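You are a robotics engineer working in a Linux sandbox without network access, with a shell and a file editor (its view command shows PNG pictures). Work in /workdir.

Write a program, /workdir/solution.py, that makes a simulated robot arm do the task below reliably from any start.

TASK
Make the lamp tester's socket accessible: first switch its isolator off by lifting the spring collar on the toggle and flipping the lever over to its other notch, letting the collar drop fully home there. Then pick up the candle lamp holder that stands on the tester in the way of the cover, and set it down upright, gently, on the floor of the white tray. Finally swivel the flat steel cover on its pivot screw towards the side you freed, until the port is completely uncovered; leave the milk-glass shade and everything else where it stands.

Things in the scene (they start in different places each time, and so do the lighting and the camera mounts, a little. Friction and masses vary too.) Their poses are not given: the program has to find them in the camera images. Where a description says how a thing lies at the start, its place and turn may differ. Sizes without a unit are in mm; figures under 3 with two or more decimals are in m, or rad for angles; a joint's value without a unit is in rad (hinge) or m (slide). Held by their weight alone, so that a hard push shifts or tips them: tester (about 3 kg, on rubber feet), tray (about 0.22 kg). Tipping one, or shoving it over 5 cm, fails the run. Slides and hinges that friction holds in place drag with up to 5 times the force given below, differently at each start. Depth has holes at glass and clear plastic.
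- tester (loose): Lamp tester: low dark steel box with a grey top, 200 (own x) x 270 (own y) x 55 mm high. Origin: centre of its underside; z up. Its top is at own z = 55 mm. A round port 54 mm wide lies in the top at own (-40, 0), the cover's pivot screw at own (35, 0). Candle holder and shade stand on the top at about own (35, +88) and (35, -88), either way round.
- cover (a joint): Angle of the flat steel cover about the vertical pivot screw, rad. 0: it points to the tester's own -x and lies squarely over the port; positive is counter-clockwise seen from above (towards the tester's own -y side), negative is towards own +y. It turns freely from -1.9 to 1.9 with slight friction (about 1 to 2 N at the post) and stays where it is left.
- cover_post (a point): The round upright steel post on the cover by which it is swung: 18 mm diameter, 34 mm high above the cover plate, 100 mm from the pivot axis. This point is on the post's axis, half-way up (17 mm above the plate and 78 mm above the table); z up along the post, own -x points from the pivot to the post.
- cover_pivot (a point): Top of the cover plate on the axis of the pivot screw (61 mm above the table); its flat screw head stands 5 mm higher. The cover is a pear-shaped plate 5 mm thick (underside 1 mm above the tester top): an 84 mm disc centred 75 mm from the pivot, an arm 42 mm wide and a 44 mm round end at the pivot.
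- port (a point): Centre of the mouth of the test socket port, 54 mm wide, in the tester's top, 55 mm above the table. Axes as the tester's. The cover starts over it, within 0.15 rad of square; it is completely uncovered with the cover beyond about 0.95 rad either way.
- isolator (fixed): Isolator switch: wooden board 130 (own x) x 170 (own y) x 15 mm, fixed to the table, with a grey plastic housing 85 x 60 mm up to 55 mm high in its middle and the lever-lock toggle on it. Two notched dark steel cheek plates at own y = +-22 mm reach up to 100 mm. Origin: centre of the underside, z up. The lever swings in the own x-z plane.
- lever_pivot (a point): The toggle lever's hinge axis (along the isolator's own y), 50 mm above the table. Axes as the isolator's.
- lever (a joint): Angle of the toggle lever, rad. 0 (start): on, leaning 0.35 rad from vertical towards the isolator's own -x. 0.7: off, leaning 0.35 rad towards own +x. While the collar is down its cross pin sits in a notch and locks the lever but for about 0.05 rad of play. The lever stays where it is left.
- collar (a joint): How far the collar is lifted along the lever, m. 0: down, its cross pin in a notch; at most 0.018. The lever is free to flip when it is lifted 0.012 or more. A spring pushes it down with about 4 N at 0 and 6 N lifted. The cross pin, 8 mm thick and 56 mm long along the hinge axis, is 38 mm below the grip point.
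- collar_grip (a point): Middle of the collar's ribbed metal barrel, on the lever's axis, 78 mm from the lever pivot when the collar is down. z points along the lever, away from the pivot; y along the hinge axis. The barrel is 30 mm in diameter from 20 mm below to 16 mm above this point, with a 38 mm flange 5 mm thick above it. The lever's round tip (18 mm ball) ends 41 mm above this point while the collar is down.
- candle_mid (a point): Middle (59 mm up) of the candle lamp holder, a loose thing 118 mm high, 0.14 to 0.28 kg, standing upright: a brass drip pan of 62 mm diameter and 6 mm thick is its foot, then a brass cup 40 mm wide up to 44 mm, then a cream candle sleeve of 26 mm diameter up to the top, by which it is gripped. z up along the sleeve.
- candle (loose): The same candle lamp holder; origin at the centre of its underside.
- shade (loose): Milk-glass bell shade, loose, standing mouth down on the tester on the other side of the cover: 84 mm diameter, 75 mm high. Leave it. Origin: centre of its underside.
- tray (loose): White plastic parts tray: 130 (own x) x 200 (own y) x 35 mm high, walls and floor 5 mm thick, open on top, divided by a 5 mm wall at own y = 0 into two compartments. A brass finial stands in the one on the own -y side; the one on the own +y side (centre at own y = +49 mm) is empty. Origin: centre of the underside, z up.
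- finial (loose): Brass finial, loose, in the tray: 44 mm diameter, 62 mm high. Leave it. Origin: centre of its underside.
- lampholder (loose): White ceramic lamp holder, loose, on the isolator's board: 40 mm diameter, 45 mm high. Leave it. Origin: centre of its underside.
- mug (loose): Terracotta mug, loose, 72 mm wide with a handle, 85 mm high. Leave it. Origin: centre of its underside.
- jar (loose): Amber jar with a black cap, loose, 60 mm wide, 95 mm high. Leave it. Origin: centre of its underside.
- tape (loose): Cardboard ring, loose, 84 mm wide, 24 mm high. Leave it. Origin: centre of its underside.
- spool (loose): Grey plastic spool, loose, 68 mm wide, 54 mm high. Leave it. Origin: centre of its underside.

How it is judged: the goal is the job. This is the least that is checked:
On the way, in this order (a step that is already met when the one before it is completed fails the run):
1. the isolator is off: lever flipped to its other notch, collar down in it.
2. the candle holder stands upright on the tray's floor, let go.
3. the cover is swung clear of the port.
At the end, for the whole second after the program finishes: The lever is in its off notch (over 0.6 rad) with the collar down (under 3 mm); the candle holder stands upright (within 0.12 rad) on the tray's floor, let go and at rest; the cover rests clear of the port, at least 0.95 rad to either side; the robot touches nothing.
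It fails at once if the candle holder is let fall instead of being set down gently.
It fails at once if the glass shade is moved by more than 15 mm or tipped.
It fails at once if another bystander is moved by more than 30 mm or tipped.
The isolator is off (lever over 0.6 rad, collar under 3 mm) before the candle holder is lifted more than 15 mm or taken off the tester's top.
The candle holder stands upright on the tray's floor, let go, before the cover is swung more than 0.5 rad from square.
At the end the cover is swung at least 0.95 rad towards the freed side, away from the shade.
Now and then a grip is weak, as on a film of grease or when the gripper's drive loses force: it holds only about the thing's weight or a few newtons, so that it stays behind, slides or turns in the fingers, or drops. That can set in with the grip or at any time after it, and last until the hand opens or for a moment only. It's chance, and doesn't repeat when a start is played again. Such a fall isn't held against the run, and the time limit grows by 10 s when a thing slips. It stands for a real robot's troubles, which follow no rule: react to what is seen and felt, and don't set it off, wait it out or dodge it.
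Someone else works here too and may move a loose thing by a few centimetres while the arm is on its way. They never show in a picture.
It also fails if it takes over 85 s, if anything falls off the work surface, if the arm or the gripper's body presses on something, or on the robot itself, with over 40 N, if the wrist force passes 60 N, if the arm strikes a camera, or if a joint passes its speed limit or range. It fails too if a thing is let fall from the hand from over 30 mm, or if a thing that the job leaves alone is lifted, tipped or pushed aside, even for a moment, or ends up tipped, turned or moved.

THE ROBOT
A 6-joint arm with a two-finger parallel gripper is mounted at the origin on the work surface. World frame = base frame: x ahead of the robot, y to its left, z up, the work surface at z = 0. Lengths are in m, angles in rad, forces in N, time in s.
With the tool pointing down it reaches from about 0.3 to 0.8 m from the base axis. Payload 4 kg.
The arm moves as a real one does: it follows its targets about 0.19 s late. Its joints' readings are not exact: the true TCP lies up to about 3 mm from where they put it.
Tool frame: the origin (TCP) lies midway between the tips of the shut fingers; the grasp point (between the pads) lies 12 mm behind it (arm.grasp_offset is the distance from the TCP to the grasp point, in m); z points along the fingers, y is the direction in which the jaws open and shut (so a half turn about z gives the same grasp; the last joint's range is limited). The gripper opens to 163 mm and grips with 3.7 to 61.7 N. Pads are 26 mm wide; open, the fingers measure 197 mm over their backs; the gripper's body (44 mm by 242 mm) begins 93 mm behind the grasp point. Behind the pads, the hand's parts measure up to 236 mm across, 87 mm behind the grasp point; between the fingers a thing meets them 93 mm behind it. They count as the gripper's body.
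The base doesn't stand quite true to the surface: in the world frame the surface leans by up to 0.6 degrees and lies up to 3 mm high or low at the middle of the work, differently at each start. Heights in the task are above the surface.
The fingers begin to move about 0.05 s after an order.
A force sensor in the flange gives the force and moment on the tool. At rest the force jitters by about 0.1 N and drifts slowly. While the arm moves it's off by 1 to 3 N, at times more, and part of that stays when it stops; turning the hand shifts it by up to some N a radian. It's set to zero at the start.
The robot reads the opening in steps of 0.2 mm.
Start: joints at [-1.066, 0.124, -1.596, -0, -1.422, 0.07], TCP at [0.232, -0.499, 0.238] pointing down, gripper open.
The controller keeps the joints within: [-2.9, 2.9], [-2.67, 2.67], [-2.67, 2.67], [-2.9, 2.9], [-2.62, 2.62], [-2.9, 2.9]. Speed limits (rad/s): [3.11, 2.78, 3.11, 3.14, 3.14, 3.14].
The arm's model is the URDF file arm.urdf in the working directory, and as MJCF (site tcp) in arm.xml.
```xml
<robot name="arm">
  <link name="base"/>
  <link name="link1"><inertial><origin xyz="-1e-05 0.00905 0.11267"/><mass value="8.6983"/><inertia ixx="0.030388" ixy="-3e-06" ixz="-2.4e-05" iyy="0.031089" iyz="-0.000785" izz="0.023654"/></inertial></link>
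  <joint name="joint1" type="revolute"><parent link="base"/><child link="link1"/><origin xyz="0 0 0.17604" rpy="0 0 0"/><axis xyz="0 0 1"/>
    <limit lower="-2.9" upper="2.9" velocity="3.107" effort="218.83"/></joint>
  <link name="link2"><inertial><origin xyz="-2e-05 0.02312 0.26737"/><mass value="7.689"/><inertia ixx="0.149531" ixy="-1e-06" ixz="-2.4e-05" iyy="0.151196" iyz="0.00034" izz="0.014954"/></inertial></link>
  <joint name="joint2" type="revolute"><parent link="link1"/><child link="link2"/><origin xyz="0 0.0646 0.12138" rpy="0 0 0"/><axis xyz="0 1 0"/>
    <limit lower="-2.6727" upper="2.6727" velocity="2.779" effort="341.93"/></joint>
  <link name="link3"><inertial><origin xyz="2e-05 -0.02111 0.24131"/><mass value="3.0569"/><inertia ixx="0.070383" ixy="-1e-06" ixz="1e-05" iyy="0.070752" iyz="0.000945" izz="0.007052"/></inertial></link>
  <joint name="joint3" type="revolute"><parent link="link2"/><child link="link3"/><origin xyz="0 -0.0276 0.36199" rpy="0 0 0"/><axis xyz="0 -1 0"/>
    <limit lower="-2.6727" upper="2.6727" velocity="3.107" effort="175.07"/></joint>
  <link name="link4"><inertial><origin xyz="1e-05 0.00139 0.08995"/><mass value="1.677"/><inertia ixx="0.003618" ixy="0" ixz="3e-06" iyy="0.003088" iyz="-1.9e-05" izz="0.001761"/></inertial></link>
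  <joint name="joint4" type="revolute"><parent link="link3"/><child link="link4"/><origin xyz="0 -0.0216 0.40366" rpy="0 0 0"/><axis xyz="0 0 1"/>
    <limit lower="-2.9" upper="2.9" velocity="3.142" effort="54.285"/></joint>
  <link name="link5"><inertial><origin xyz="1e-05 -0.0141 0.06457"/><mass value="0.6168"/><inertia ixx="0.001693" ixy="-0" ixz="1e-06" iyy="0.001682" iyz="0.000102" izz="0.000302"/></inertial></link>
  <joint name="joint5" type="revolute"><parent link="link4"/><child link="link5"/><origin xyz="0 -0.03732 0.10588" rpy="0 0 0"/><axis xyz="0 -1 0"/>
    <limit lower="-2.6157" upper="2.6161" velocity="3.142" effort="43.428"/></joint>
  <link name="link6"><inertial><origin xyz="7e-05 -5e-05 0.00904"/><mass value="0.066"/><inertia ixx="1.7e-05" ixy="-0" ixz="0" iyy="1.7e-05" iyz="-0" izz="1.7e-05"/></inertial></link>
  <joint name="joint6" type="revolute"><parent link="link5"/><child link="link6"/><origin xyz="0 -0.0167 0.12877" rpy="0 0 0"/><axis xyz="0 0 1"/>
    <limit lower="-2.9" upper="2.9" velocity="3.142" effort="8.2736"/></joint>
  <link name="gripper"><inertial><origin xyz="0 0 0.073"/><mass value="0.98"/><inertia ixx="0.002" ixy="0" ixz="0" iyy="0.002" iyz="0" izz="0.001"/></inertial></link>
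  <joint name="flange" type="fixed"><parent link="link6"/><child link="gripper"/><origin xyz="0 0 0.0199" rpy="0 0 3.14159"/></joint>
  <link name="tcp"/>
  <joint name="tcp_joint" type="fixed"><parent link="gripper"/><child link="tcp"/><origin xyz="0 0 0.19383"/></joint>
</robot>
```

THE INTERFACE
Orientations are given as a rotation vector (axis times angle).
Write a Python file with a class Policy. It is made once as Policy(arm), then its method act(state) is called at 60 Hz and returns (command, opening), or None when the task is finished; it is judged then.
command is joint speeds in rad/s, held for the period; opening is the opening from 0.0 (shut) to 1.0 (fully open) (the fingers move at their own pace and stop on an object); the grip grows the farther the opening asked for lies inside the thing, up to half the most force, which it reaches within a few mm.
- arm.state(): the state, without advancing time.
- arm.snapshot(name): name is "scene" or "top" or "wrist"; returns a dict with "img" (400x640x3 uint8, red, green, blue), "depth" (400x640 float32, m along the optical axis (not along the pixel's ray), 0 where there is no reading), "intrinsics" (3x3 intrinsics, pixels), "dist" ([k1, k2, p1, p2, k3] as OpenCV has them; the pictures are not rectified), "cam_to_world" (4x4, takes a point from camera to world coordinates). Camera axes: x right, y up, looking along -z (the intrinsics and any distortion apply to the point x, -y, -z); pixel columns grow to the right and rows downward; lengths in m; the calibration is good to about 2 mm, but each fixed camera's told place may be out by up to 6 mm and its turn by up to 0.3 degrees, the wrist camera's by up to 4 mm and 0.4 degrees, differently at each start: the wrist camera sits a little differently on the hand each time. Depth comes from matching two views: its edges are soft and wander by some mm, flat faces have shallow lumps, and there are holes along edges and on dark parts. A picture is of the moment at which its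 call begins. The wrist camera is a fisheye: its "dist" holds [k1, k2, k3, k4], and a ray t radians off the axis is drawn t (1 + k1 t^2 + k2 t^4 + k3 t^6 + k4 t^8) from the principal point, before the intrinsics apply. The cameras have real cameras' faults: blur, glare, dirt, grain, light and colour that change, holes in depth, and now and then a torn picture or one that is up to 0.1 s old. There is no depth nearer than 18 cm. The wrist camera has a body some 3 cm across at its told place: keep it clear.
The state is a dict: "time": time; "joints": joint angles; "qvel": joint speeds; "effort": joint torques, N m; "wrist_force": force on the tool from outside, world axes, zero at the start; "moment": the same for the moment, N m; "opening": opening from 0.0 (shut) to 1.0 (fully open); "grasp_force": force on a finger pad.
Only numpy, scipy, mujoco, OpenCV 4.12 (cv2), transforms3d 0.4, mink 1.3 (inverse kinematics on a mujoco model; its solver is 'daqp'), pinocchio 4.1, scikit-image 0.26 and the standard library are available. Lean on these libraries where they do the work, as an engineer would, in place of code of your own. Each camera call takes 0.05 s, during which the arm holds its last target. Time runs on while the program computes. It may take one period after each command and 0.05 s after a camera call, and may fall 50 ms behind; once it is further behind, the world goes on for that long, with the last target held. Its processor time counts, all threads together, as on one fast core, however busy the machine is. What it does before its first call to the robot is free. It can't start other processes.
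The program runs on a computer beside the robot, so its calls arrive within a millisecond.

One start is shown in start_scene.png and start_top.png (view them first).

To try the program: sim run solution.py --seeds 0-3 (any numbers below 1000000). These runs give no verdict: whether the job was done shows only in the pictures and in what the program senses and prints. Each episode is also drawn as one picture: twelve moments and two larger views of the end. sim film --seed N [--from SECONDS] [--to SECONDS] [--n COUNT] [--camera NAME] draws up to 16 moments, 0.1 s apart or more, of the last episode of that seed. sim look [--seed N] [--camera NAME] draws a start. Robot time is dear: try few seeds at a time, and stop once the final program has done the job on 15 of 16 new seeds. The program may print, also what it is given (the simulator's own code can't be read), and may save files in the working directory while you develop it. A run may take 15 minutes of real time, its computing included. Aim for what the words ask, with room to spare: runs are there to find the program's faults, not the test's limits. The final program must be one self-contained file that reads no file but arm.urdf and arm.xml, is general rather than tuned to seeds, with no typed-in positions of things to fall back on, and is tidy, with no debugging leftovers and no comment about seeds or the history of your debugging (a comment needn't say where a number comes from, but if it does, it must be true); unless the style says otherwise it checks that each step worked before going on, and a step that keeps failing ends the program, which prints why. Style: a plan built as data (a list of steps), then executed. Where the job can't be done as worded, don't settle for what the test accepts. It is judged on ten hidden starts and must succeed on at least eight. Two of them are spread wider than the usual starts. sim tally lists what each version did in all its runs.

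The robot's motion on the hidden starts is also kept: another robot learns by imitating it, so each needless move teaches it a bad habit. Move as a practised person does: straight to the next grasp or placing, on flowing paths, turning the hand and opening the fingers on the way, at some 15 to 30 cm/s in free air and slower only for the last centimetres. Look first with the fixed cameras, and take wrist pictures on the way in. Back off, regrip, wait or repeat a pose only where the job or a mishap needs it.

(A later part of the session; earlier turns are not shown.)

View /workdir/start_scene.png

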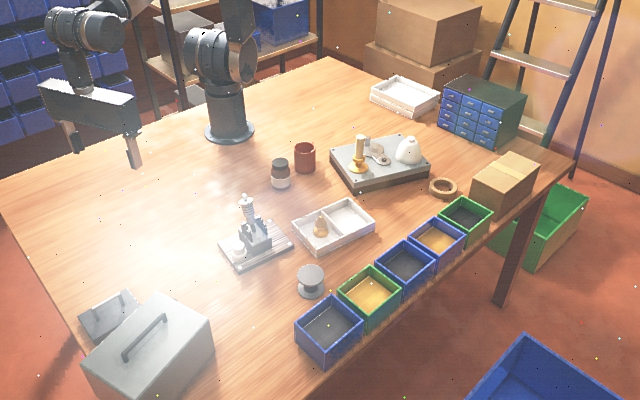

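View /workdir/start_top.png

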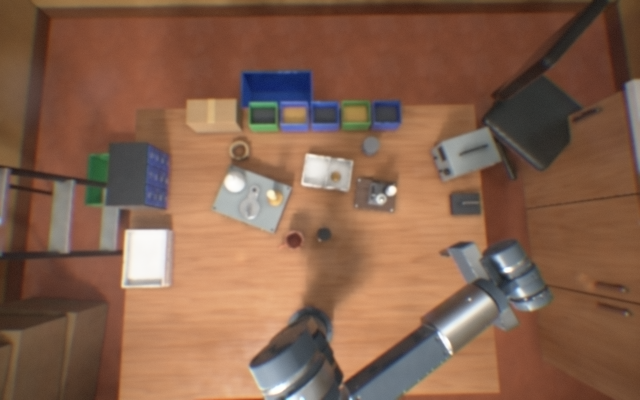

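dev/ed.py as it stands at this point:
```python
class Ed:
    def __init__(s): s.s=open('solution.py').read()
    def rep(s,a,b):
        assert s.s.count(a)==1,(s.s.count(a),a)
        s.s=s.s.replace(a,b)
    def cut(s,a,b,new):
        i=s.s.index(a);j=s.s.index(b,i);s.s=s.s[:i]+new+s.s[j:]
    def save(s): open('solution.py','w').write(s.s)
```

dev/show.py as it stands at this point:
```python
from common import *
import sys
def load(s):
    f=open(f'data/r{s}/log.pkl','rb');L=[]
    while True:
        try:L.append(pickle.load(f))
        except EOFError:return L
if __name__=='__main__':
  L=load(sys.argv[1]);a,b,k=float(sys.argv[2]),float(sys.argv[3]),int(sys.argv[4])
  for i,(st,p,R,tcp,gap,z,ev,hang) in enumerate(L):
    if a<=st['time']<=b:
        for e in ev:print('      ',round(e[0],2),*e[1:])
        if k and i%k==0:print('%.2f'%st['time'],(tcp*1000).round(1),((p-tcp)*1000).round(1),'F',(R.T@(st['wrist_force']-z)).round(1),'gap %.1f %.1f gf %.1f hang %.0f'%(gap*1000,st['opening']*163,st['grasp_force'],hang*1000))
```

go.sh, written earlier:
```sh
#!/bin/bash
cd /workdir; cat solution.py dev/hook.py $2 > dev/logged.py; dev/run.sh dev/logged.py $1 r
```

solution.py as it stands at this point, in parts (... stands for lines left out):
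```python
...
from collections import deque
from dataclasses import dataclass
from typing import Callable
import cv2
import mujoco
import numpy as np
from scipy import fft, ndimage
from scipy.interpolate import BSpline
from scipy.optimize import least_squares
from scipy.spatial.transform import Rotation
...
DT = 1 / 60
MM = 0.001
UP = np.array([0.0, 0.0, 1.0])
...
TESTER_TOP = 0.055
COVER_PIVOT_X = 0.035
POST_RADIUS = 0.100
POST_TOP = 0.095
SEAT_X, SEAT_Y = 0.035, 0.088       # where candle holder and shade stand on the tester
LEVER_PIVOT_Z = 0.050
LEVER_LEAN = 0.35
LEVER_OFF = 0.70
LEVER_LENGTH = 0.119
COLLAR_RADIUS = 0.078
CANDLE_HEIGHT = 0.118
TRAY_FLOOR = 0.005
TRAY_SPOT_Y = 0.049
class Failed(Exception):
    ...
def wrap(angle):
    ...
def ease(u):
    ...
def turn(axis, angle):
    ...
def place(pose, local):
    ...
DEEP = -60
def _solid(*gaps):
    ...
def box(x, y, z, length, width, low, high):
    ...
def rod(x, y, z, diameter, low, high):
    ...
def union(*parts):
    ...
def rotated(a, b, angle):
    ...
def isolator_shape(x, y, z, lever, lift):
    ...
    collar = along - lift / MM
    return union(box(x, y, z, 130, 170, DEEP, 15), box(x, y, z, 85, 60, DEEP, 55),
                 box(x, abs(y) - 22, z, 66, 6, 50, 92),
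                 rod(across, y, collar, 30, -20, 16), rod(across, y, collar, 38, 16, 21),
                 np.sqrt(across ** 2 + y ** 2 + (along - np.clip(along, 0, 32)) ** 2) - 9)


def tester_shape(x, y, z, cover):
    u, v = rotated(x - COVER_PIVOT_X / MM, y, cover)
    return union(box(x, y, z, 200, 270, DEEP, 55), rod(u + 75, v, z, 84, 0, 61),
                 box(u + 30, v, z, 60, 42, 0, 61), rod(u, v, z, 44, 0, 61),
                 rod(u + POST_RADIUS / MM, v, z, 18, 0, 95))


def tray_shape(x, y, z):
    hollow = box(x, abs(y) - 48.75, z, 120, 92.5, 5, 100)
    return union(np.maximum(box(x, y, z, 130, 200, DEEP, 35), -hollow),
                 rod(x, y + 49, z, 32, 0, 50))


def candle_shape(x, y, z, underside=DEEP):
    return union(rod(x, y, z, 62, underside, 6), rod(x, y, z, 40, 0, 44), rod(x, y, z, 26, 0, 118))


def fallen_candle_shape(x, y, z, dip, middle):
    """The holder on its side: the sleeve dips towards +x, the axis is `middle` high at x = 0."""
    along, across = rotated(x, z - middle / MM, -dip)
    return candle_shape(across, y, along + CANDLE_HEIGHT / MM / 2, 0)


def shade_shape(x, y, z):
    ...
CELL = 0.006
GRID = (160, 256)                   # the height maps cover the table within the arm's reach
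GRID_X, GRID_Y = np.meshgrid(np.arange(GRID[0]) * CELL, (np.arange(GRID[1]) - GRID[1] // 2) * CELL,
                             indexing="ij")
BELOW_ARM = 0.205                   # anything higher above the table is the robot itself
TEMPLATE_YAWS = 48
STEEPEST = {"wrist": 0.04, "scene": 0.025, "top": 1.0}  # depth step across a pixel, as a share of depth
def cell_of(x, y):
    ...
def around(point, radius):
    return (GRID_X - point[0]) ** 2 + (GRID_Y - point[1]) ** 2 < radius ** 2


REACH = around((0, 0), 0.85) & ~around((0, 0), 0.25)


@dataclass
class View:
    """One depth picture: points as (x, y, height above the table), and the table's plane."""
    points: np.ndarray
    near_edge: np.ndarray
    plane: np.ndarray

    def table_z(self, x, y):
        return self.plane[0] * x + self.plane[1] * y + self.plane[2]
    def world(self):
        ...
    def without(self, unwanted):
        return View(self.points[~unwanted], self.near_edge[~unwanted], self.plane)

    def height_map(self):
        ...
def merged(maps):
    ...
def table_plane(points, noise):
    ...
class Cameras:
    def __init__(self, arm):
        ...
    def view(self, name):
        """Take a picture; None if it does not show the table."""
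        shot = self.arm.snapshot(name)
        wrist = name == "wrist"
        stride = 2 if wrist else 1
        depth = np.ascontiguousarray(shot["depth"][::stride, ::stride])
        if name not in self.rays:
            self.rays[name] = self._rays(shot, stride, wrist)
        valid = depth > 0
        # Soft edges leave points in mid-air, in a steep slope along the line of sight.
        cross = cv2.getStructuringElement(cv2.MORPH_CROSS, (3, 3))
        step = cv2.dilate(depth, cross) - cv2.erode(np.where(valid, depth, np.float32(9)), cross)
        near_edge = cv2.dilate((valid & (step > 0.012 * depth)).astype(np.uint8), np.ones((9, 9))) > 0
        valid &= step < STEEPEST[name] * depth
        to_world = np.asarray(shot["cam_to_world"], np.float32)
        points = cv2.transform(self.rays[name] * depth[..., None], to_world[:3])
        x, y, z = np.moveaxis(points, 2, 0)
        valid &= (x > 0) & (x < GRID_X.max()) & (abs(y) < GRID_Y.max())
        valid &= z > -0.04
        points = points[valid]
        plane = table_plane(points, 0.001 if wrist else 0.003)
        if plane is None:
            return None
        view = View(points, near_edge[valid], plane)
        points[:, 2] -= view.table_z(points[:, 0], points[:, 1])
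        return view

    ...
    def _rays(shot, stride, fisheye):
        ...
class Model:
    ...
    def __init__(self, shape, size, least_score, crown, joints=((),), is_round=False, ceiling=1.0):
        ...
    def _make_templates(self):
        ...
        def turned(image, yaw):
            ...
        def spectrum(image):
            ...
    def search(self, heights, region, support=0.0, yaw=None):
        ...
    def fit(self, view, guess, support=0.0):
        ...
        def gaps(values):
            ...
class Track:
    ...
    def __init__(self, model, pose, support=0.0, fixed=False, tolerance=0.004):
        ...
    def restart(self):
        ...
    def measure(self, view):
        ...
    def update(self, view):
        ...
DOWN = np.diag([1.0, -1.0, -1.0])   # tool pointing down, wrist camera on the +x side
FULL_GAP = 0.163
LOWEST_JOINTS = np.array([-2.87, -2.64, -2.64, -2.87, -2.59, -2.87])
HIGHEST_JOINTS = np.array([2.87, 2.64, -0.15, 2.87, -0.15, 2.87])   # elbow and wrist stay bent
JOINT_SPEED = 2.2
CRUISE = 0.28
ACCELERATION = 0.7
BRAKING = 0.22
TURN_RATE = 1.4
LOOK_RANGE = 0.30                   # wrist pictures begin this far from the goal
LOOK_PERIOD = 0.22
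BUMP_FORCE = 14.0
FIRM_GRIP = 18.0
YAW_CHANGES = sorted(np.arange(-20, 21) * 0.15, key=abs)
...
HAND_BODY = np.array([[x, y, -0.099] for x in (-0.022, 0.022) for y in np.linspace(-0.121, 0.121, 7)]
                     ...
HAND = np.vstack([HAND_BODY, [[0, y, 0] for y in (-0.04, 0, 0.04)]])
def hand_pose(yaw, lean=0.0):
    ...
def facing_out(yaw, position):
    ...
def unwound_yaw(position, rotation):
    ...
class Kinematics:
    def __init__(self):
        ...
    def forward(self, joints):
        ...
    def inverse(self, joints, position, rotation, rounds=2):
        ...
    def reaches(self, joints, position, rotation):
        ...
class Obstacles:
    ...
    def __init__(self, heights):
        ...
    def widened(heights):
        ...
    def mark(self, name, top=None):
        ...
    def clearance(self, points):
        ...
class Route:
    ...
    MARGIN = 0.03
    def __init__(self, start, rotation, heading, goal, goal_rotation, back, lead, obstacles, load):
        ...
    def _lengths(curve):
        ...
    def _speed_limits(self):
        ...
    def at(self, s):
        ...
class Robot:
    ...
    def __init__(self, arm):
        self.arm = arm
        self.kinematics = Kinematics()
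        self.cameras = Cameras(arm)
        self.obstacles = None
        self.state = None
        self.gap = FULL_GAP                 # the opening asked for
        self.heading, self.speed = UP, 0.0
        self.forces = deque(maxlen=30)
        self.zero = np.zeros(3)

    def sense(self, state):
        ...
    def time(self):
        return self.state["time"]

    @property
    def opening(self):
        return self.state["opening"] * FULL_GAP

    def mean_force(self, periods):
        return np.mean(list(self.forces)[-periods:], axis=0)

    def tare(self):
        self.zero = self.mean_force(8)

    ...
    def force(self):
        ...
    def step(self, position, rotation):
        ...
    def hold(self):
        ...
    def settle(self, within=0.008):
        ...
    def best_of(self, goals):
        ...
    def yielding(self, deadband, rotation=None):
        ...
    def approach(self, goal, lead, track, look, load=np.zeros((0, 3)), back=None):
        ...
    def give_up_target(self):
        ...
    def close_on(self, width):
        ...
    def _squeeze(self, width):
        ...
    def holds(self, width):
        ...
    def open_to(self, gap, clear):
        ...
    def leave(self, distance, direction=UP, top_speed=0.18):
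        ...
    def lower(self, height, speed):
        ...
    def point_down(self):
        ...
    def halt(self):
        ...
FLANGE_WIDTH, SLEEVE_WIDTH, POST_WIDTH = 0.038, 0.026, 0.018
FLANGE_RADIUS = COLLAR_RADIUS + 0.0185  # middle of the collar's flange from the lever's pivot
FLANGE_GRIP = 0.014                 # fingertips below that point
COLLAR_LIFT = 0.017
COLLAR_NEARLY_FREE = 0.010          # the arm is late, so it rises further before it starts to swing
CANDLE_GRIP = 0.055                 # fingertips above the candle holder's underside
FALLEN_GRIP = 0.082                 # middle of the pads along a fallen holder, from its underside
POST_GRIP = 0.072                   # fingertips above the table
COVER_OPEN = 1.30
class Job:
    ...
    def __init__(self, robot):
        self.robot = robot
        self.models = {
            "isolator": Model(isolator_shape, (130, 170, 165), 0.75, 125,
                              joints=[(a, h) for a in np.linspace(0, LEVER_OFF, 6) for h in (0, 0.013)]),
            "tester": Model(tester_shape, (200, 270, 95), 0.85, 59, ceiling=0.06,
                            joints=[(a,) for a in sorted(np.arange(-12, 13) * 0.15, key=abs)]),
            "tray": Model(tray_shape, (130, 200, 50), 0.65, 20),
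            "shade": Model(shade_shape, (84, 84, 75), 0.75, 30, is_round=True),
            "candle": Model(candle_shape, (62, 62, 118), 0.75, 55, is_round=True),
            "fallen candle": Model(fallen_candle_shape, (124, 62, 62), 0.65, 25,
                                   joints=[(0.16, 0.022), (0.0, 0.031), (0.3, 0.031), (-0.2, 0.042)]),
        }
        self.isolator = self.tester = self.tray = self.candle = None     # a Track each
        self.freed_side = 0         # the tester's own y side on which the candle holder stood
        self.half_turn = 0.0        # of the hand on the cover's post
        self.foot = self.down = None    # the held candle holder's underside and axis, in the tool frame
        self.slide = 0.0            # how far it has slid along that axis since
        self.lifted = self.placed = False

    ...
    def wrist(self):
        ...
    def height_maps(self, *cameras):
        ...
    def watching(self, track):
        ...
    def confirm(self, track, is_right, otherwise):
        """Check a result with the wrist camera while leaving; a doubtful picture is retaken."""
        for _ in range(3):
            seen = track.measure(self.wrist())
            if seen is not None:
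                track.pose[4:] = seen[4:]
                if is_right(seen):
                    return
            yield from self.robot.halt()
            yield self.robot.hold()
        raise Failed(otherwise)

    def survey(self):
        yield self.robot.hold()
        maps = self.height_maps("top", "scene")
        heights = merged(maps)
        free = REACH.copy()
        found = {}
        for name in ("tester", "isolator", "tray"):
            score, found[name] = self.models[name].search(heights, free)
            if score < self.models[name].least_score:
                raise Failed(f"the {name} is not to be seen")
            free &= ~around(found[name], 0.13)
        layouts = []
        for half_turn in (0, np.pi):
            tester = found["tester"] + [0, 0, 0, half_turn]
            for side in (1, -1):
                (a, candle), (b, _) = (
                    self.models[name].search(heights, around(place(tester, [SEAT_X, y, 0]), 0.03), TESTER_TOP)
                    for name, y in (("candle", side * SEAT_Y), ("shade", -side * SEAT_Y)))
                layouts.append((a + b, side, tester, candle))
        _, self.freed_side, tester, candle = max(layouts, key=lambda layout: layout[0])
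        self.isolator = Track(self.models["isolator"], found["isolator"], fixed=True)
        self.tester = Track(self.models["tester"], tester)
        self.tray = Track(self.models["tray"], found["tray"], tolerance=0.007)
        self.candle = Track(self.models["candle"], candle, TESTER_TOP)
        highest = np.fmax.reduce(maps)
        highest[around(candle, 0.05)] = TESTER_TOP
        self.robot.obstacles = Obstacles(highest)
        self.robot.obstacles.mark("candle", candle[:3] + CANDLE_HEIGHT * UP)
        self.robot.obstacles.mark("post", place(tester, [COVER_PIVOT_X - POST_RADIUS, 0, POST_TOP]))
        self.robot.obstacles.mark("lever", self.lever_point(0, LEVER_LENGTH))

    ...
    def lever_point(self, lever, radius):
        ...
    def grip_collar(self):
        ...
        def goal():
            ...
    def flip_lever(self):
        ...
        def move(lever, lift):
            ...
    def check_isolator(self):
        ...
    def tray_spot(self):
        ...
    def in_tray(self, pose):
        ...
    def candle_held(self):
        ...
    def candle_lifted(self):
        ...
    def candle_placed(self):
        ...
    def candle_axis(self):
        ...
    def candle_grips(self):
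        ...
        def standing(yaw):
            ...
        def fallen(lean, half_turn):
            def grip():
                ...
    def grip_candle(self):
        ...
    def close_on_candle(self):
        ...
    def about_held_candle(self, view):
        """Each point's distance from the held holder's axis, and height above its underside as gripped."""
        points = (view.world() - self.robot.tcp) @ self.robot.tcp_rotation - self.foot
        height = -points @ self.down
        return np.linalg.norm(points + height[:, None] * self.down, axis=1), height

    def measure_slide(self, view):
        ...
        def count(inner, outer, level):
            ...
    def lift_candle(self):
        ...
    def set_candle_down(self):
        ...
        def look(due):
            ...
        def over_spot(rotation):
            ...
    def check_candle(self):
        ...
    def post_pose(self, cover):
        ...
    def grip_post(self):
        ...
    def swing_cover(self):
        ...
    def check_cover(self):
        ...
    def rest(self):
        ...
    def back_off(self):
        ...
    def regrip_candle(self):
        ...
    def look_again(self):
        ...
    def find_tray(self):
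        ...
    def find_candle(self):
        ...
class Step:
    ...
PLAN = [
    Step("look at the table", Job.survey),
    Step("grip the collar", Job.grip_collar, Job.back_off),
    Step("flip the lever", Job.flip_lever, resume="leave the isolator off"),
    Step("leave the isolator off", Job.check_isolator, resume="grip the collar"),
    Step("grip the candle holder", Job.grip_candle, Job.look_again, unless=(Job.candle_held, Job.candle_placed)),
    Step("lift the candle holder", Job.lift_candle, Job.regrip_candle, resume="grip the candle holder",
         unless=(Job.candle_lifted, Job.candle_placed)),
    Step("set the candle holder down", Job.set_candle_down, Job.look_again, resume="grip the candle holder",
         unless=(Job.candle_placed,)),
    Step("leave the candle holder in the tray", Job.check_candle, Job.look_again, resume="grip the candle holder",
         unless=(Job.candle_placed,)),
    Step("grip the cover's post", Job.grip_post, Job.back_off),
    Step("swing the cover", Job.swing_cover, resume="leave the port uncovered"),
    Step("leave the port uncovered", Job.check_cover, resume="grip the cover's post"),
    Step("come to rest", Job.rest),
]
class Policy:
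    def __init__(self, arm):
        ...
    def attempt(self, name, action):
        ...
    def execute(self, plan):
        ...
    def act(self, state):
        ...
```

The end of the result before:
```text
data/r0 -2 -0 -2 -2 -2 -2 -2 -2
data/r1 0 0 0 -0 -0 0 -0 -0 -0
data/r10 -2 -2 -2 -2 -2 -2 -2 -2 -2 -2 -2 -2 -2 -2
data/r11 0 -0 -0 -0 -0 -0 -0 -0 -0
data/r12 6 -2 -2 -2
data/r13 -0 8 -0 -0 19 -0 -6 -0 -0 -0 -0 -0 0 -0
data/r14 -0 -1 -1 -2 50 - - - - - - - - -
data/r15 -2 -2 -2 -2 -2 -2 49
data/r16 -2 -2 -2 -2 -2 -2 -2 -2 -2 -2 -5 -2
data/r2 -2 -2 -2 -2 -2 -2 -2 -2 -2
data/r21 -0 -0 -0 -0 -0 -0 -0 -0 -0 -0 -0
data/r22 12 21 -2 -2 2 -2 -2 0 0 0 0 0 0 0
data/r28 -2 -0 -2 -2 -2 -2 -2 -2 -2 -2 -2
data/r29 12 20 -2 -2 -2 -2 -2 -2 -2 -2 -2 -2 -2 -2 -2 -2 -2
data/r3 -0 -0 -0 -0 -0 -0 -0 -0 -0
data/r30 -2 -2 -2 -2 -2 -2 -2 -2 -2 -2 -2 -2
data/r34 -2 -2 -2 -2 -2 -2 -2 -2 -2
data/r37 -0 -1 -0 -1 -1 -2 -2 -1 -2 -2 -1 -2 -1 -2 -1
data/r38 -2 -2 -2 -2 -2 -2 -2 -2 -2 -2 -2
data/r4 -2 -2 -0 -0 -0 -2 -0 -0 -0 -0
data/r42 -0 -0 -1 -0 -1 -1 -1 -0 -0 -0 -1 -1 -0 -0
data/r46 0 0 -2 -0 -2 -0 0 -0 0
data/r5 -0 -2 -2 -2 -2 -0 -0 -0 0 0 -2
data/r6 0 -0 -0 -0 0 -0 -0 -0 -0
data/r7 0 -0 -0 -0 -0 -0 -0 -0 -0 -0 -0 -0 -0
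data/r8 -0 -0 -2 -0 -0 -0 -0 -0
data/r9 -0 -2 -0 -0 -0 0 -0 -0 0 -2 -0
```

```bash
cd /workdir; cat > dev/t6.py <<'E'
import sys,glob,pickle;sys.path.insert(0,'.')
from solution import *
K=Kinematics();N=0
for r in sorted(glob.glob('data/r*')):
    for f in sorted(glob.glob(r+'/0*.pkl')):
        n,st,d=pickle.load(open(f,'rb'))
        if n=='wrist':
            N+=1;p,R=K.forward(st['joints']);e=R.T@(d['cam_to_world'][:3,3]-p)-[.0781,.0053,-.1739]
            if np.linalg.norm(e)>.002:print(f,round(st['time'],2),(R@e*1000).round(0))
print(N)
E
python dev/t6.py
```

```text
data/r1/004.pkl 0.87 [-5. -2.  1.]
data/r11/006.pkl 1.26 [-10.  -5.   2.]
data/r12/017.pkl 12.31 [-0.  0. -6.]
data/r13/018.pkl 11.47 [ -0. -16.  -8.]
data/r13/029.pkl 16.12 [ -0.  -4. -20.]
data/r13/031.pkl 17.23 [  0. -21.   5.]
data/r16/013.pkl 8.36 [8. 5. 2.]
data/r16/016.pkl 12.64 [ -1.   0. -15.]
data/r16/034.pkl 18.93 [ 1. -6.  2.]
data/r21/016.pkl 11.97 [0. 1. 6.]
data/r22/030.pkl 21.1 [-6. -7. -4.]
data/r22/042.pkl 27.07 [ 8. 10. 13.]
data/r28/036.pkl 16.27 [-2.  7.  1.]
data/r3/009.pkl 2.17 [-2.  2.  8.]
data/r30/009.pkl 8.52 [ -0.  -0. -13.]
data/r37/005.pkl 2.12 [-5. -7.  1.]
data/r38/005.pkl 0.95 [ -9. -12.   1.]
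data/r38/014.pkl 8.27 [ -2. -13.   1.]
data/r38/032.pkl 16.6 [ 6. -7.  1.]
data/r38/034.pkl 17.07 [ 10. -10.   1.]
data/r4/007.pkl 3.2 [-8. -8.  2.]
data/r4/012.pkl 8.95 [  6. -15.   0.]
data/r42/003.pkl 2.07 [-5. -7.  0.]
data/r42/038.pkl 19.98 [-0. -2.  4.]
data/r46/019.pkl 11.07 [3. 9. 1.]
data/r46/021.pkl 11.54 [2. 8. 1.]
data/r46/033.pkl 16.62 [-1. -5.  8.]
data/r6/031.pkl 18.68 [ 7. 11.  1.]
1038
```

```bash
cd /workdir; cat > dev/e8.py <<'E'
from ed import *
e=Ed()
e.rep("""    plane: np.ndarray

""","""    plane: np.ndarray
    camera: np.ndarray              # its pose when the picture was taken

""")
e.rep("self.near_edge[~unwanted], self.plane)","self.near_edge[~unwanted], self.plane, self.camera)")
e.rep("View(points, near_edge[valid], plane)","View(points, near_edge[valid], plane, to_world)")
e.rep("        points = (view.world() - self.robot.tcp) @ self.robot.tcp_rotation - self.foot\n","        points = self.robot.in_tool_frame(view) - self.foot\n")
e.rep('''    def mean_force(''','''    def note_camera_mount(self):
        """While the arm is at rest, note the tool's pose in the wrist camera's frame."""
        tool = np.vstack([np.c_[self.tcp_rotation, self.tcp], [0, 0, 0, 1]])
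        self.mount = np.linalg.solve(self.arm.snapshot("wrist")["cam_to_world"], tool)

    def in_tool_frame(self, view):
        """A wrist picture's points about the hand as it then was, for the picture may be late."""
        tool = view.camera @ self.mount
        return (view.world() - tool[:3, 3]) @ tool[:3, :3]

    def mean_force(''')
e.rep("        self.state = None\n","        self.state = self.mount = None\n")
e.rep("""        yield self.robot.hold()
        maps =""","""        yield self.robot.hold()
        self.robot.note_camera_mount()
        maps =""")
e.save()
E
python dev/e8.py; cat > dev/moved.py <<'E'

# fault injection: loose things seem 35 mm off until the hand is close, as if moved late
_m0=Track.measure;_NEAR={'candle_shape':.13,'tray_shape':.12,'tester_shape':.1};_seen=set()
def _mv(self,view):
    r=_m0(self,view);n=self.model.shape.__name__;j=_POL.job
    if r is None or n not in _NEAR or n in _seen: return r
    g={'candle_shape':lambda:r[:3]+.055*UP,'tray_shape':lambda:place(r,[0,.049,.066]),'tester_shape':lambda:place(r,[-.065,0,.072])}[n]()
    if np.linalg.norm(_POL.robot.tcp-g)<_NEAR[n]: _seen.add(n);return r
    r=r.copy();r[:2]+=[.02,-.029];return r
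Track.measure=_mv
E
dev/go.sh 23,24 dev/moved.py; dev/go.sh 22 dev/weak.py; python dev/show.py 23 8.5 13 8;  cat solution.py | sed -n 290,720p
```

```text
seed 23: ran (24.77 s, 0.16 s of it while the program computed)
  peaks (forces smoothed over 0.04 s; joint_speed as a share of its limit): {'wrist_N': 16.32, 'joint_speed': 0.45}
  printed:
      0.0 s  done: look at the table
      4.6 s  done: grip the collar
      6.8 s  done: flip the lever
      7.5 s  done: leave the isolator off
     11.3 s  done: grip the candle holder
     11.7 s  done: lift the candle holder
     15.5 s  done: set the candle holder down
     16.2 s  done: leave the candle holder in the tray
     20.6 s  done: grip the cover's post
     22.4 s  done: swing the cover
     23.0 s  done: leave the port uncovered
     23.5 s  done: come to rest
seed 24: ran (26.23 s, 0.1 s of it while the program computed)
  peaks (forces smoothed over 0.04 s; joint_speed as a share of its limit): {'wrist_N': 21.73, 'joint_speed': 0.44}
  printed:
      0.0 s  done: look at the table
      4.9 s  done: grip the collar
      7.0 s  done: flip the lever
      7.7 s  done: leave the isolator off
     11.1 s  done: grip the candle holder
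     11.5 s  done: lift the candle holder
     15.7 s  done: set the candle holder down
     16.5 s  done: leave the candle holder in the tray
     19.6 s  could not grip the cover's post: it shifted at the last moment
     20.5 s  done: recover
     22.2 s  done: grip the cover's post
     23.9 s  done: swing the cover
     24.5 s  done: leave the port uncovered
     24.9 s  done: come to rest
seed 23 drawn, picture: /workdir/pics/film_85_23.png
seed 24 drawn, picture: /workdir/pics/film_85_24.png
2 run
seed 22: ran (32.27 s, 0.06 s of it while the program computed)
  peaks (forces smoothed over 0.04 s; joint_speed as a share of its limit): {'wrist_N': 16.71, 'joint_speed': 0.54}
  printed:
      0.0 s  done: look at the table
      5.2 s  done: grip the collar
      7.3 s  done: flip the lever
      8.5 s  could not leave the isolator off: the lever is not home in its off notch
     10.4 s  done: grip the collar
     12.6 s  done: flip the lever
     13.3 s  done: leave the isolator off
     17.5 s  done: grip the candle holder
     18.1 s  could not lift the candle holder: it slides in the fingers
     20.4 s  done: recover
     20.8 s  done: lift the candle holder
     23.9 s  done: set the candle holder down
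     24.7 s  done: leave the candle holder in the tray
     28.2 s  done: grip the cover's post
     29.9 s  done: swing the cover
     30.5 s  done: leave the port uncovered
     31.0 s  done: come to rest
seed 22 drawn, picture: /workdir/pics/film_86_22.png
1 run
       8.53 candle_shape [0.521  0.2153 0.0597 0.    ]
8.64 [587.1 140.9 229.3] [-24.6  26.6  -5.4] F [-0.9 -0.5  0.7] gap 66.0 66.1 gf 0.0 hang 0
       8.76 candle_shape [0.5207 0.2153 0.0597 0.    ]
8.82 [565.1 165.9 227.4] [-17.6  16.4  -6.3] F [-1.7 -0.3  1.5] gap 66.0 66.1 gf 0.0 hang 0
8.96 [552.9 178.2 224.1] [-13.6  11.8 -15.8] F [0.3 0.4 0.7] gap 66.0 66.1 gf 0.0 hang 0
       8.99 candle_shape [0.5201 0.2147 0.0597 0.    ]
9.14 [541.7 188.2 210.7] [ -2.6   1.  -12.5] F [-1.6 -0.5  0.8] gap 66.0 66.1 gf 0.0 hang 0
       9.22 candle_shape [0.5202 0.2146 0.0596 0.    ]
9.32 [539.8 189.1 202. ] [-2.4  2.2 -3.6] F [-0.8  0.3  0.4] gap 66.0 66.1 gf 0.0 hang 0
       9.46 candle_shape [0.5205 0.2149 0.0596 0.    ]
9.46 [539.4 190.3 200.5] [-9.4 10.9 -2. ] F [0.4 0.6 0.1] gap 66.0 66.1 gf 0.0 hang 0
9.64 [532.  198.9 197.7] [-6.8  9.1  0.8] F [-0.5  0.4  1.6] gap 66.0 66.1 gf 0.0 hang 0
       9.69 candle_shape [0.5202 0.2144 0.0597 0.    ]
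9.82 [526.6 207.3 199.1] [-4.1  4.3 -7.6] F [-0.5 -0.   0.8] gap 66.0 66.1 gf 0.0 hang 0
       9.93 candle_shape [0.52   0.2141 0.0596 0.    ]
10.01 [524.3 211.9 192.6] [ -3.    1.4 -20.3] F [-0.4 -0.4  0.5] gap 66.0 66.1 gf 0.0 hang 0
10.14 [523.  213.2 180.4] [ -2.2   0.7 -29. ] F [-1.2 -0.5  0.6] gap 66.0 66.1 gf 0.0 hang 0
       10.16 candle_shape [0.5202 0.2143 0.0596 0.    ]
10.32 [520.8 213.5 155.4] [ -0.3   0.7 -20.7] F [-0.   0.3  1. ] gap 66.0 66.1 gf 0.0 hang 0
10.46 [521.2 214.2 141.6] [ -0.8   0.1 -19. ] F [-1.  -1.3 -0.5] gap 66.0 66.1 gf 0.0 hang 0
10.59 [521.  214.4 128.7] [ -0.7  -0.  -13. ] F [-1.2 -0.5  0.1] gap 66.0 66.1 gf 0.0 hang 0
10.72 [520.6 214.4 119.6] [-0.3 -0.  -5. ] F [-1.4 -0.1  0.7] gap 34.0 66.1 gf 0.0 hang 0
10.86 [520.8 214.6 116.4] [-0.5 -0.2 -1.8] F [ 0.4  0.4 -0.1] gap 32.7 47.8 gf 0.0 hang 0
10.99 [521.2 214.8 116.2] [-0.9 -0.4 -1.6] F [ 1.  -0.2 -0.4] gap 27.3 32.4 gf 0.0 hang 0
11.12 [521.2 214.8 116. ] [-0.9 -0.4 -1.4] F [ 0.7  0.1 -0.5] gap 22.0 26.3 gf 0.1 hang 0
11.26 [521.2 214.8 116. ] [-0.9 -0.4 -1.2] F [ 0.6  0.3 -2.7] gap 11.0 25.3 gf 30.9 hang 0
11.39 [521.2 214.8 116. ] [-0.9 -0.4  7.4] F [ 0.8  0.4 -2.4] gap 11.0 25.3 gf 30.9 hang 0
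11.53 [518.7 213.6 116.9] [ 1.6  0.8 21.2] F [ 1.2 -0.3  1.4] gap 11.0 25.3 gf 30.8 hang 0
11.66 [518.5 213.5 129. ] [ 1.8  0.8 23.9] F [ 1.  -0.   2.5] gap 11.0 25.3 gf 30.8 hang -2
11.84 [521.4 214.9 151. ] [ -1.9 -12.3  19.4] F [ 1.5 -0.6  1.4] gap 11.0 25.3 gf 30.8 hang -2
11.97 [519.6 209.1 163.8] [ -2.2 -36.9  12.4] F [-1.3 -0.4  2.5] gap 11.0 25.3 gf 30.8 hang -2
       12.06 tray_shape None
12.16 [520.8 175.7 178.3] [ -5.9 -40.6  -4.7] F [ 0.1 -0.1  1.4] gap 11.0 25.3 gf 30.8 hang -2
12.29 [517.5 147.8 177.7] [ -5.  -49.8  -7.5] F [ 0.3 -1.3  0.4] gap 11.0 25.3 gf 30.8 hang -2
12.43 [514.5 114.1 174.5] [ -4.6 -53.2  -7.6] F [1.2 0.5 0.1] gap 11.0 25.3 gf 30.8 hang -2
       12.46 tray_shape [ 0.4836 -0.2388  0.0074 -0.1343]
12.61 [511.1  68.2 170.7] [ -1.4 -47.9  -5.1] F [1.5 0.5 1.4] gap 11.0 25.3 gf 30.8 hang -2
       12.69 tray_shape [ 0.484  -0.2386  0.0073 -0.1314]
12.79 [510.9  23.4 169. ] [  0.4 -46.7  -4.1] F [1.1 0.9 0.5] gap 11.0 25.3 gf 30.8 hang -2
       12.93 tray_shape [ 0.4849 -0.2341  0.0073 -0.1353]
12.93 [511.6  -8.6 168.6] [  1.1 -57.8  -5.4] F [-0.6 -1.1  0. ] gap 11.0 25.3 gf 30.8 hang -2
        """Best match centred within the region: (score up to 1, pose with z = support)."""
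        seen = ~np.isnan(heights)
        above = np.where(seen, np.clip(heights - support, -0.004, self.ceiling), 0).astype(np.float32)
        known, first, second = (fft.rfft2(a) for a in (seen.astype(np.float32), above, above * above))
        cells = np.flatnonzero(region)
        best = (-1.0, None)
        for angle, (mask, height, square) in zip(self.yaws, self.spectra):
            if yaw is not None and not self.is_round and abs(wrap(angle - yaw)) > 0.45:
                continue
            common = fft.irfft2(first * height, GRID).ravel()[cells]
            total = fft.irfft2(second * mask + known * square, GRID).ravel()[cells]
            score = 2.1 * common / (total + 0.1 * self.energy)   # the constant penalises a glimpse
            k = score.argmax()
            if score[k] > best[0]:
                best = (score[k], np.array([GRID_X.flat[cells[k]], GRID_Y.flat[cells[k]], support, angle]))
        return best

    def fit(self, view, guess, support=0.0):
        """Pose (x, y, z, yaw, joints...) that lays the shape on the points near the guess, or None."""
        near = view.points[view.near_edge]
        u, v = rotated(near[:, 0] - guess[0], near[:, 1] - guess[1], guess[3])
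        height = (near[:, 2] - support) / MM
        inside = ((abs(u) / MM < self.size[0] / 2 + 12) & (abs(v) / MM < self.size[1] / 2 + 12)
                  & (height > -5) & (height < self.size[2] + 15))
        if inside.sum() < 120:
            return None
        chosen = np.flatnonzero(inside)[::inside.sum() // 1400 + 1]
        u, v, height = u[chosen].astype(float) / MM, v[chosen].astype(float) / MM, height[chosen].astype(float)

        def gaps(values):
            x, y = rotated(u - values[0], v - values[1], 0.0 if self.is_round else values[2])
            return np.minimum(height, self.shape(x, y, height, *values[3:]))

        rigid = [0.0] * (2 if self.is_round else 3)
        start = min((rigid + list(j) for j in self.joints), key=lambda s: np.minimum(abs(gaps(s)), 5).sum())
        found = least_squares(gaps, start, loss="cauchy", f_scale=2.0, x_scale="jac", max_nfev=12, ftol=1e-3)
        on_shape = abs(found.fun) < 3
        if on_shape.mean() < 0.6 or np.sum(on_shape & (height > self.crown)) < 8:
            return None
        x, y, _ = place(guess, [found.x[0] * MM, found.x[1] * MM, 0])
        yaw = guess[3] + (0.0 if self.is_round else found.x[2])
        return np.array([x, y, view.table_z(x, y) + support, yaw, *found.x[3:]])


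class Track:
    """Where a thing is believed to be. A new pose is believed once two pictures agree on it,
    which passes over torn and late pictures but follows a thing that has been moved."""

    def __init__(self, model, pose, support=0.0, fixed=False, tolerance=0.004):
        self.model, self.support, self.fixed, self.tolerance = model, support, fixed, tolerance
        self.pose = np.r_[pose[:4], model.joints[0]]
        self.confirmed = False
        self.restart()

    def restart(self):
        self.fits = deque(maxlen=4)
        self.settled = False
        self.astray = False         # the last picture showed it somewhere else

    def measure(self, view):
        if view is None:
            return None
        guess = self.pose[:4]
        if not (self.fixed and self.confirmed):
            score, guess = self.model.search(view.height_map(), around(guess, 0.08), self.support, guess[3])
            if score < self.model.least_score:
                return None
        return self.model.fit(view, guess, self.support)

    def update(self, view):
        fit = self.measure(view)
        if fit is None:
            return
        fit[3] = self.pose[3] + wrap(fit[3] - self.pose[3])
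        self.fits.append(fit)
        agreeing = [f for f in self.fits
                    if np.linalg.norm(f[:3] - fit[:3]) < self.tolerance and abs(f - fit).max() < 0.08]
        agreed = len(agreeing) >= 2
        if agreed or not self.confirmed:
            self.pose = np.mean(agreeing, axis=0)
        self.astray = np.linalg.norm(fit[:2] - self.pose[:2]) > 0.012
        self.settled = agreed or (self.settled and not self.astray)
        self.confirmed |= self.settled


# ---------------------------------------------------------------------------------------
# Moving

DOWN = np.diag([1.0, -1.0, -1.0])   # tool pointing down, wrist camera on the +x side
FULL_GAP = 0.163
LOWEST_JOINTS = np.array([-2.87, -2.64, -2.64, -2.87, -2.59, -2.87])
HIGHEST_JOINTS = np.array([2.87, 2.64, -0.15, 2.87, -0.15, 2.87])   # elbow and wrist stay bent
JOINT_SPEED = 2.2
CRUISE = 0.28
ACCELERATION = 0.7
BRAKING = 0.22
TURN_RATE = 1.4
LOOK_RANGE = 0.30                   # wrist pictures begin this far from the goal
LOOK_PERIOD = 0.22
BUMP_FORCE = 14.0
FIRM_GRIP = 18.0
YAW_CHANGES = sorted(np.arange(-20, 21) * 0.15, key=abs)

# Points on the underside of the hand, in the tool frame: body, camera, wrist and fingers.
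HAND_BODY = np.array([[x, y, -0.099] for x in (-0.022, 0.022) for y in np.linspace(-0.121, 0.121, 7)]
                     + [[0.093, 0.005, -0.158]] + [[x, 0, z] for x in (-0.06, 0.06) for z in (-0.22, -0.32)])
HAND = np.vstack([HAND_BODY, [[0, y, 0] for y in (-0.04, 0, 0.04)]])


def hand_pose(yaw, lean=0.0):
    """Tool rotation for a hand at this yaw, leaning towards the yaw's +x."""
    return turn("z", yaw) @ turn("y", lean) @ DOWN


def facing_out(yaw, position):
    """0 or pi: the half turn to add to yaw so that the wrist camera is away from the base."""
    return 0.0 if np.cos(yaw - np.arctan2(position[1], position[0])) > 0 else np.pi


def unwound_yaw(position, rotation):
    """An upright hand's yaw, within the turn that the last joint can make there."""
    radial = np.arctan2(position[1], position[0])
    return radial + wrap(np.arctan2(rotation[1, 0], rotation[0, 0]) - radial)


class Kinematics:
    def __init__(self):
        self.model = mujoco.MjModel.from_xml_path("arm.xml")
        self.data = mujoco.MjData(self.model)
        self.site = self.model.site("tcp").id

    def forward(self, joints):
        self.data.qpos[:] = joints
        mujoco.mj_kinematics(self.model, self.data)
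        return self.data.site_xpos[self.site].copy(), self.data.site_xmat[self.site].reshape(3, 3).copy()

    def inverse(self, joints, position, rotation, rounds=2):
        jacobian = np.zeros((6, 6))
        for _ in range(rounds):
            now, turned = self.forward(joints)
            mujoco.mj_comPos(self.model, self.data)
            mujoco.mj_jacSite(self.model, self.data, jacobian[:3], jacobian[3:], self.site)
            error = np.r_[position - now, Rotation.from_matrix(rotation @ turned.T).as_rotvec()]
            change = jacobian.T @ np.linalg.solve(jacobian @ jacobian.T + 1e-4 * np.eye(6), error)
            joints = joints + change / max(1.0, abs(change).max() / 0.3)
        return np.clip(joints, LOWEST_JOINTS, HIGHEST_JOINTS)

    def reaches(self, joints, position, rotation):
        """Whether the arm gets from these joints to the pose well clear of joint ends and singular poses."""
        start, turned = self.forward(joints)
        turning = Rotation.from_matrix(rotation @ turned.T).as_rotvec()
        for u in np.linspace(0.1, 1, 10):
            joints = self.inverse(joints, start + u * (position - start),
                                  Rotation.from_rotvec(u * turning).as_matrix() @ turned, rounds=3)
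            if (joints < LOWEST_JOINTS + 0.1).any() or (joints > HIGHEST_JOINTS - 0.1).any():
                return False
        return np.linalg.norm(self.forward(joints)[0] - position) < 2 * MM


class Obstacles:
    """How high things stand on the table, widened by the error of the fixed cameras.
    Things that the job moves are kept apart from the rest, as named marks."""

    def __init__(self, heights):
        self.heights = ndimage.grey_opening(np.nan_to_num(heights), 2)     # drops stray specks
        self.marks = {}
        self.wide = self.widened(self.heights)

    @staticmethod
    def widened(heights):
        return cv2.dilate(heights, cv2.getStructuringElement(cv2.MORPH_ELLIPSE, (9, 9)))

    def mark(self, name, top=None):
        """Note where the top of a slim thing now is; None if it is gone."""
        self.marks[name] = 0.0 if top is None else np.float32(top[2]) * around(top, 0.018)
        heights = self.heights
        for mark in self.marks.values():
            heights = np.maximum(heights, mark)
        self.wide = self.widened(heights)

    def clearance(self, points):
        return (points[..., 2] - self.wide[cell_of(points[..., 0], points[..., 1])]).min(axis=-1)


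class Route:
    """A rounded path over the obstacles that ends in a straight run along `back` to the goal."""

    MARGIN = 0.03

    def __init__(self, start, rotation, heading, goal, goal_rotation, back, lead, obstacles, load):
        self.rotation = rotation
        self.turning = Rotation.from_matrix(goal_rotation @ rotation.T).as_rotvec()
        if max(rotation[2, 2], goal_rotation[2, 2]) < -0.99:
            if abs(unwound_yaw(goal, goal_rotation) - unwound_yaw(start, rotation) - self.turning[2]) > np.pi:
                self.turning *= 1 - 2 * np.pi / np.linalg.norm(self.turning)    # the long way round
        hover = goal + lead * back
        outline = np.vstack([HAND, load])
        samples = 60
        basis = BSpline.design_matrix(np.linspace(0, 4, samples), [0, 0, 0, 1, 2, 3, 4, 4, 4], 2).toarray()
        rises = (0.03, 0.05, 0.075, 0.1, 0.13, 0.17, 0.22)
        curves = []
        for first in rises if heading is not None else (0.0, *rises):
            for last in (0.0, *rises):
                a, b = start + first * (UP if heading is None else heading), hover + last * back
                span = np.linalg.norm(b - a)
                if last == 0 and (a - hover) @ back < 0.6 * span:
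                    continue
                bend = (b - a) * min(1 / 3, 0.12 / max(span, MM))
                curve = basis @ np.array([start, a, a + bend, b - bend, b, hover])
                curves.append((self._lengths(curve), curve))
        least = np.inf
        for spans, candidate in sorted(curves, key=lambda item: item[0][-1]):
            if spans[-1] > least:
                break
            turned = Rotation.from_rotvec(ease(spans / spans[-1])[:, None] * self.turning).as_matrix()
            points = candidate[:, None] + (turned @ rotation @ outline.T).transpose(0, 2, 1)
            margin = np.minimum(self.MARGIN, 0.8 * np.minimum(spans, spans[-1] - spans) - 0.02)
            cost = spans[-1] + 5 * np.maximum(margin - obstacles.clearance(points), 0).sum()
            if cost < least:
                least, lengths, curve = cost, spans, candidate
        self.arc = max(lengths[-1], MM)
        self.length = self.arc + lead
        curve = np.vstack([curve, goal])
        self.s = np.linspace(0, self.length, max(int(self.length / 0.004), 8))
        self.points = np.stack([np.interp(self.s, self._lengths(curve), c) for c in curve.T], axis=1)
        self.limits = self._speed_limits()

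    @staticmethod
    def _lengths(curve):
        return np.r_[0, np.cumsum(np.linalg.norm(np.diff(curve, axis=0), axis=1))]

    def _speed_limits(self):
        bend = ndimage.gaussian_filter1d(np.gradient(self.points, self.s, axis=0), 2, axis=0, order=1)
        curvature = np.linalg.norm(bend, axis=1) / self.s[1]
        twist = np.linalg.norm(self.turning) * np.gradient(ease(self.s / self.arc), self.s)
        limits = np.minimum.reduce([np.sqrt(1.2 / (curvature + 1e-6)), TURN_RATE / (twist + 1e-6),
                                    np.sqrt(2 * BRAKING * (self.length - self.s)) + 0.012])
        limits = np.minimum(limits, CRUISE)
        for k in range(len(limits) - 2, -1, -1):
            limits[k] = min(limits[k], np.sqrt(limits[k + 1] ** 2 + 2 * ACCELERATION * self.s[1]))
        return limits

    def at(self, s):
        """Position, rotation and speed limit after a distance s."""
        position = np.array([np.interp(s, self.s, c) for c in self.points.T])
        turned = Rotation.from_rotvec(ease(s / self.arc) * self.turning).as_matrix()
        return position, turned @ self.rotation, np.interp(s, self.s, self.limits)


class Robot:
    """Motions of the arm. Each is a generator that yields one period's joint speeds."""

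    def __init__(self, arm):
        self.arm = arm
        self.kinematics = Kinematics()
        self.cameras = Cameras(arm)
        self.obstacles = None
        self.state = self.mount = None
        self.gap = FULL_GAP                 # the opening asked for
        self.heading, self.speed = UP, 0.0
        self.forces = deque(maxlen=30)
        self.zero = np.zeros(3)

    def sense(self, state):
        if self.state is None:
            self.joints = np.array(state["joints"], float)
            self.position, self.rotation = self.kinematics.forward(self.joints)   # the targets
        self.state = state
        self.tcp, self.tcp_rotation = self.kinematics.forward(state["joints"])    # as measured
        self.forces.append(np.array(state["wrist_force"], float))

    @property
    def time(self):
        return self.state["time"]

    @property
    def opening(self):
        return self.state["opening"] * FULL_GAP

    def note_camera_mount(self):
        """While the arm is at rest, note the tool's pose in the wrist camera's frame."""
        tool = np.vstack([np.c_[self.tcp_rotation, self.tcp], [0, 0, 0, 1]])
        self.mount = np.linalg.solve(self.arm.snapshot("wrist")["cam_to_world"], tool)

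    def in_tool_frame(self, view):
        """A wrist picture's points about the hand as it then was, for the picture may be late."""
        tool = view.camera @ self.mount
        return (view.world() - tool[:3, 3]) @ tool[:3, :3]

    def mean_force(self, periods):
        return np.mean(list(self.forces)[-periods:], axis=0)

    def tare(self):
        self.zero = self.mean_force(8)

    @property
    def force(self):
        return self.mean_force(3) - self.zero

    def step(self, position, rotation):
        """Joint speeds that bring the target to this pose in one period."""
        change = self.kinematics.inverse(self.joints, position, rotation) - self.joints
        change /= max(1.0, abs(change).max() / (JOINT_SPEED * DT))
        self.joints = self.joints + change
        shift = position - self.position
        self.speed = np.linalg.norm(shift) / DT
        if self.speed > 0.01:
            self.heading = shift / (self.speed * DT)
        self.position, self.rotation = np.array(position), rotation
        return change / DT

    def hold(self):
        return self.step(self.position, self.rotation)

    def settle(self, within=0.008):
        """Let the arm catch up with its target, until the TCP is slower than `within`."""
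        for _ in range(40):
            before = self.tcp
            yield self.hold()
            if np.linalg.norm(self.tcp - before) < within * DT:
                return

    def best_of(self, goals):
        """The first of these goals within reach at which the hand's body has room to spare,
        or else the one with most room."""
        best, most = None, -0.015
        for goal in goals:
            position, rotation = goal()
            room = min(self.obstacles.clearance(position + HAND_BODY @ rotation.T), 0.015)
            if room > most and self.kinematics.reaches(self.joints, position, rotation):
                best, most = goal, room
        if best is None:
            raise Failed("the hand cannot get there")
        return best

    def yielding(self, deadband, rotation=None):
        """One period's give to the force beyond a deadband for each tool axis."""
        rotation = self.rotation if rotation is None else rotation
        force = rotation.T @ self.force
        excess = np.sign(force) * np.maximum(abs(force) - deadband, 0)
        return rotation @ np.clip(0.0006 * excess, -0.015, 0.015) * DT

    def approach(self, goal, lead, track, look, load=np.zeros((0, 3)), back=None):
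        """Go to goal(), a (position, rotation) that `look` keeps correcting on the way in.
        The last `lead` is run straight, and entered only once the track has settled."""
        planned, planned_rotation = goal()
        back = -planned_rotation[:, 2] if back is None else back
        heading = self.heading if self.speed > 0.03 and self.heading[2] > 0.5 else None
        route = Route(self.position, self.rotation, heading, planned, planned_rotation, back, lead,
                      self.obstacles, load)
        track.restart()
        s, speed = 0.0, self.speed
        correction, drift = np.zeros(6), np.zeros(6)
        last_look, waited = self.time, 0.0
        while True:
            position, rotation = goal()
            wanted = np.r_[position - planned, Rotation.from_matrix(rotation @ planned_rotation.T).as_rotvec()]
            drift += (64 * (wanted - correction) - 16 * drift) * DT
            correction += drift * DT
            behind = np.linalg.norm((wanted - correction)[:3])
            if s >= route.length and behind < 0.0005:
                return
            limit = route.at(s)[2]
            if s <= route.arc and not (track.settled and behind < 0.008):
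                limit = min(limit, np.sqrt(2 * ACCELERATION * max(route.arc - s - 0.004, 0)))
                waited += DT * (limit == 0)
            elif behind > 0.012:
                self.give_up_target()
                raise Failed("it shifted at the last moment")
            elif track.astray:
                limit = 0.0
                waited += DT
            if waited > 1.2:
                raise Failed("the wrist camera cannot make it out")
            speed = min(speed + ACCELERATION * DT, max(limit, speed - 3 * ACCELERATION * DT))
            s = min(s + speed * DT, route.length)
            on_route, turned, _ = route.at(s)
            share = ease(s / route.arc) * correction
            share[2] = max(share[2], correction[2])         # a raised goal raises the whole route
            yield self.step(on_route + share[:3], Rotation.from_rotvec(share[3:]).as_matrix() @ turned)
            if np.linalg.norm(self.mean_force(3) - self.mean_force(30)) > BUMP_FORCE:
                self.give_up_target()
                raise Failed("the hand bumped into something")
            distance = np.linalg.norm(self.tcp - position)
            if distance < LOOK_RANGE:
                due = (distance > 0.75 * lead or track.astray) and self.time - last_look > LOOK_PERIOD
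            else:
                due = len(load) > 0 and self.time - last_look > 1.8 * LOOK_PERIOD
            look(due)
            if due:
                last_look = self.time

    def give_up_target(self):
        """Stop pushing on: make the target the place where the arm is."""
        self.position, self.rotation, self.speed = self.tcp, self.tcp_rotation, 0.0

    def close_on(self, width):
        """Grip a round thing; a grip that feels weak is taken afresh, once."""
        yield from self._squeeze(width)
        if self.state["grasp_force"] < FIRM_GRIP:
            yield from self.open_to(width + 0.018, width + 0.012)
            yield from self._squeeze(width)

    def _squeeze(self, width):
        """Shut the fingers, letting the hand centre itself on what is between them."""
        self.gap = min(self.gap, width + 0.008)
        yield from self.settle(within=0.015)
        self.tare()
        held = 0
        for _ in range(150):
            centred = np.linalg.norm((self.rotation.T @ self.force)[:2]) < 7
            gripping = self.state["grasp_force"] > FIRM_GRIP
            if centred:
                self.gap = max(min(self.gap, self.opening) - (0.1 if gripping else 0.04) * DT, width - 0.015)
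            yield self.step(self.position + self.yielding([2.0, 2.0, 8.0]), self.rotation)
            held = held + 1 if centred and (gripping or self.gap <= width - 0.015) else 0
            if held > (5 if gripping else 15):
                break
        self.gap = width - 0.015
        if abs(self.opening - width) > 0.007:
            self.gap = max(self.opening, width) + 0.02
            raise Failed(f"the fingers closed to {self.opening / MM:.0f} mm")

    def holds(self, width):
        return self.gap < width and self.opening > width - 0.008

    def open_to(self, gap, clear):
        """Open the fingers, and go on as soon as they are `clear` apart."""
        self.gap = gap
        for _ in range(60):
            yield self.hold()
```

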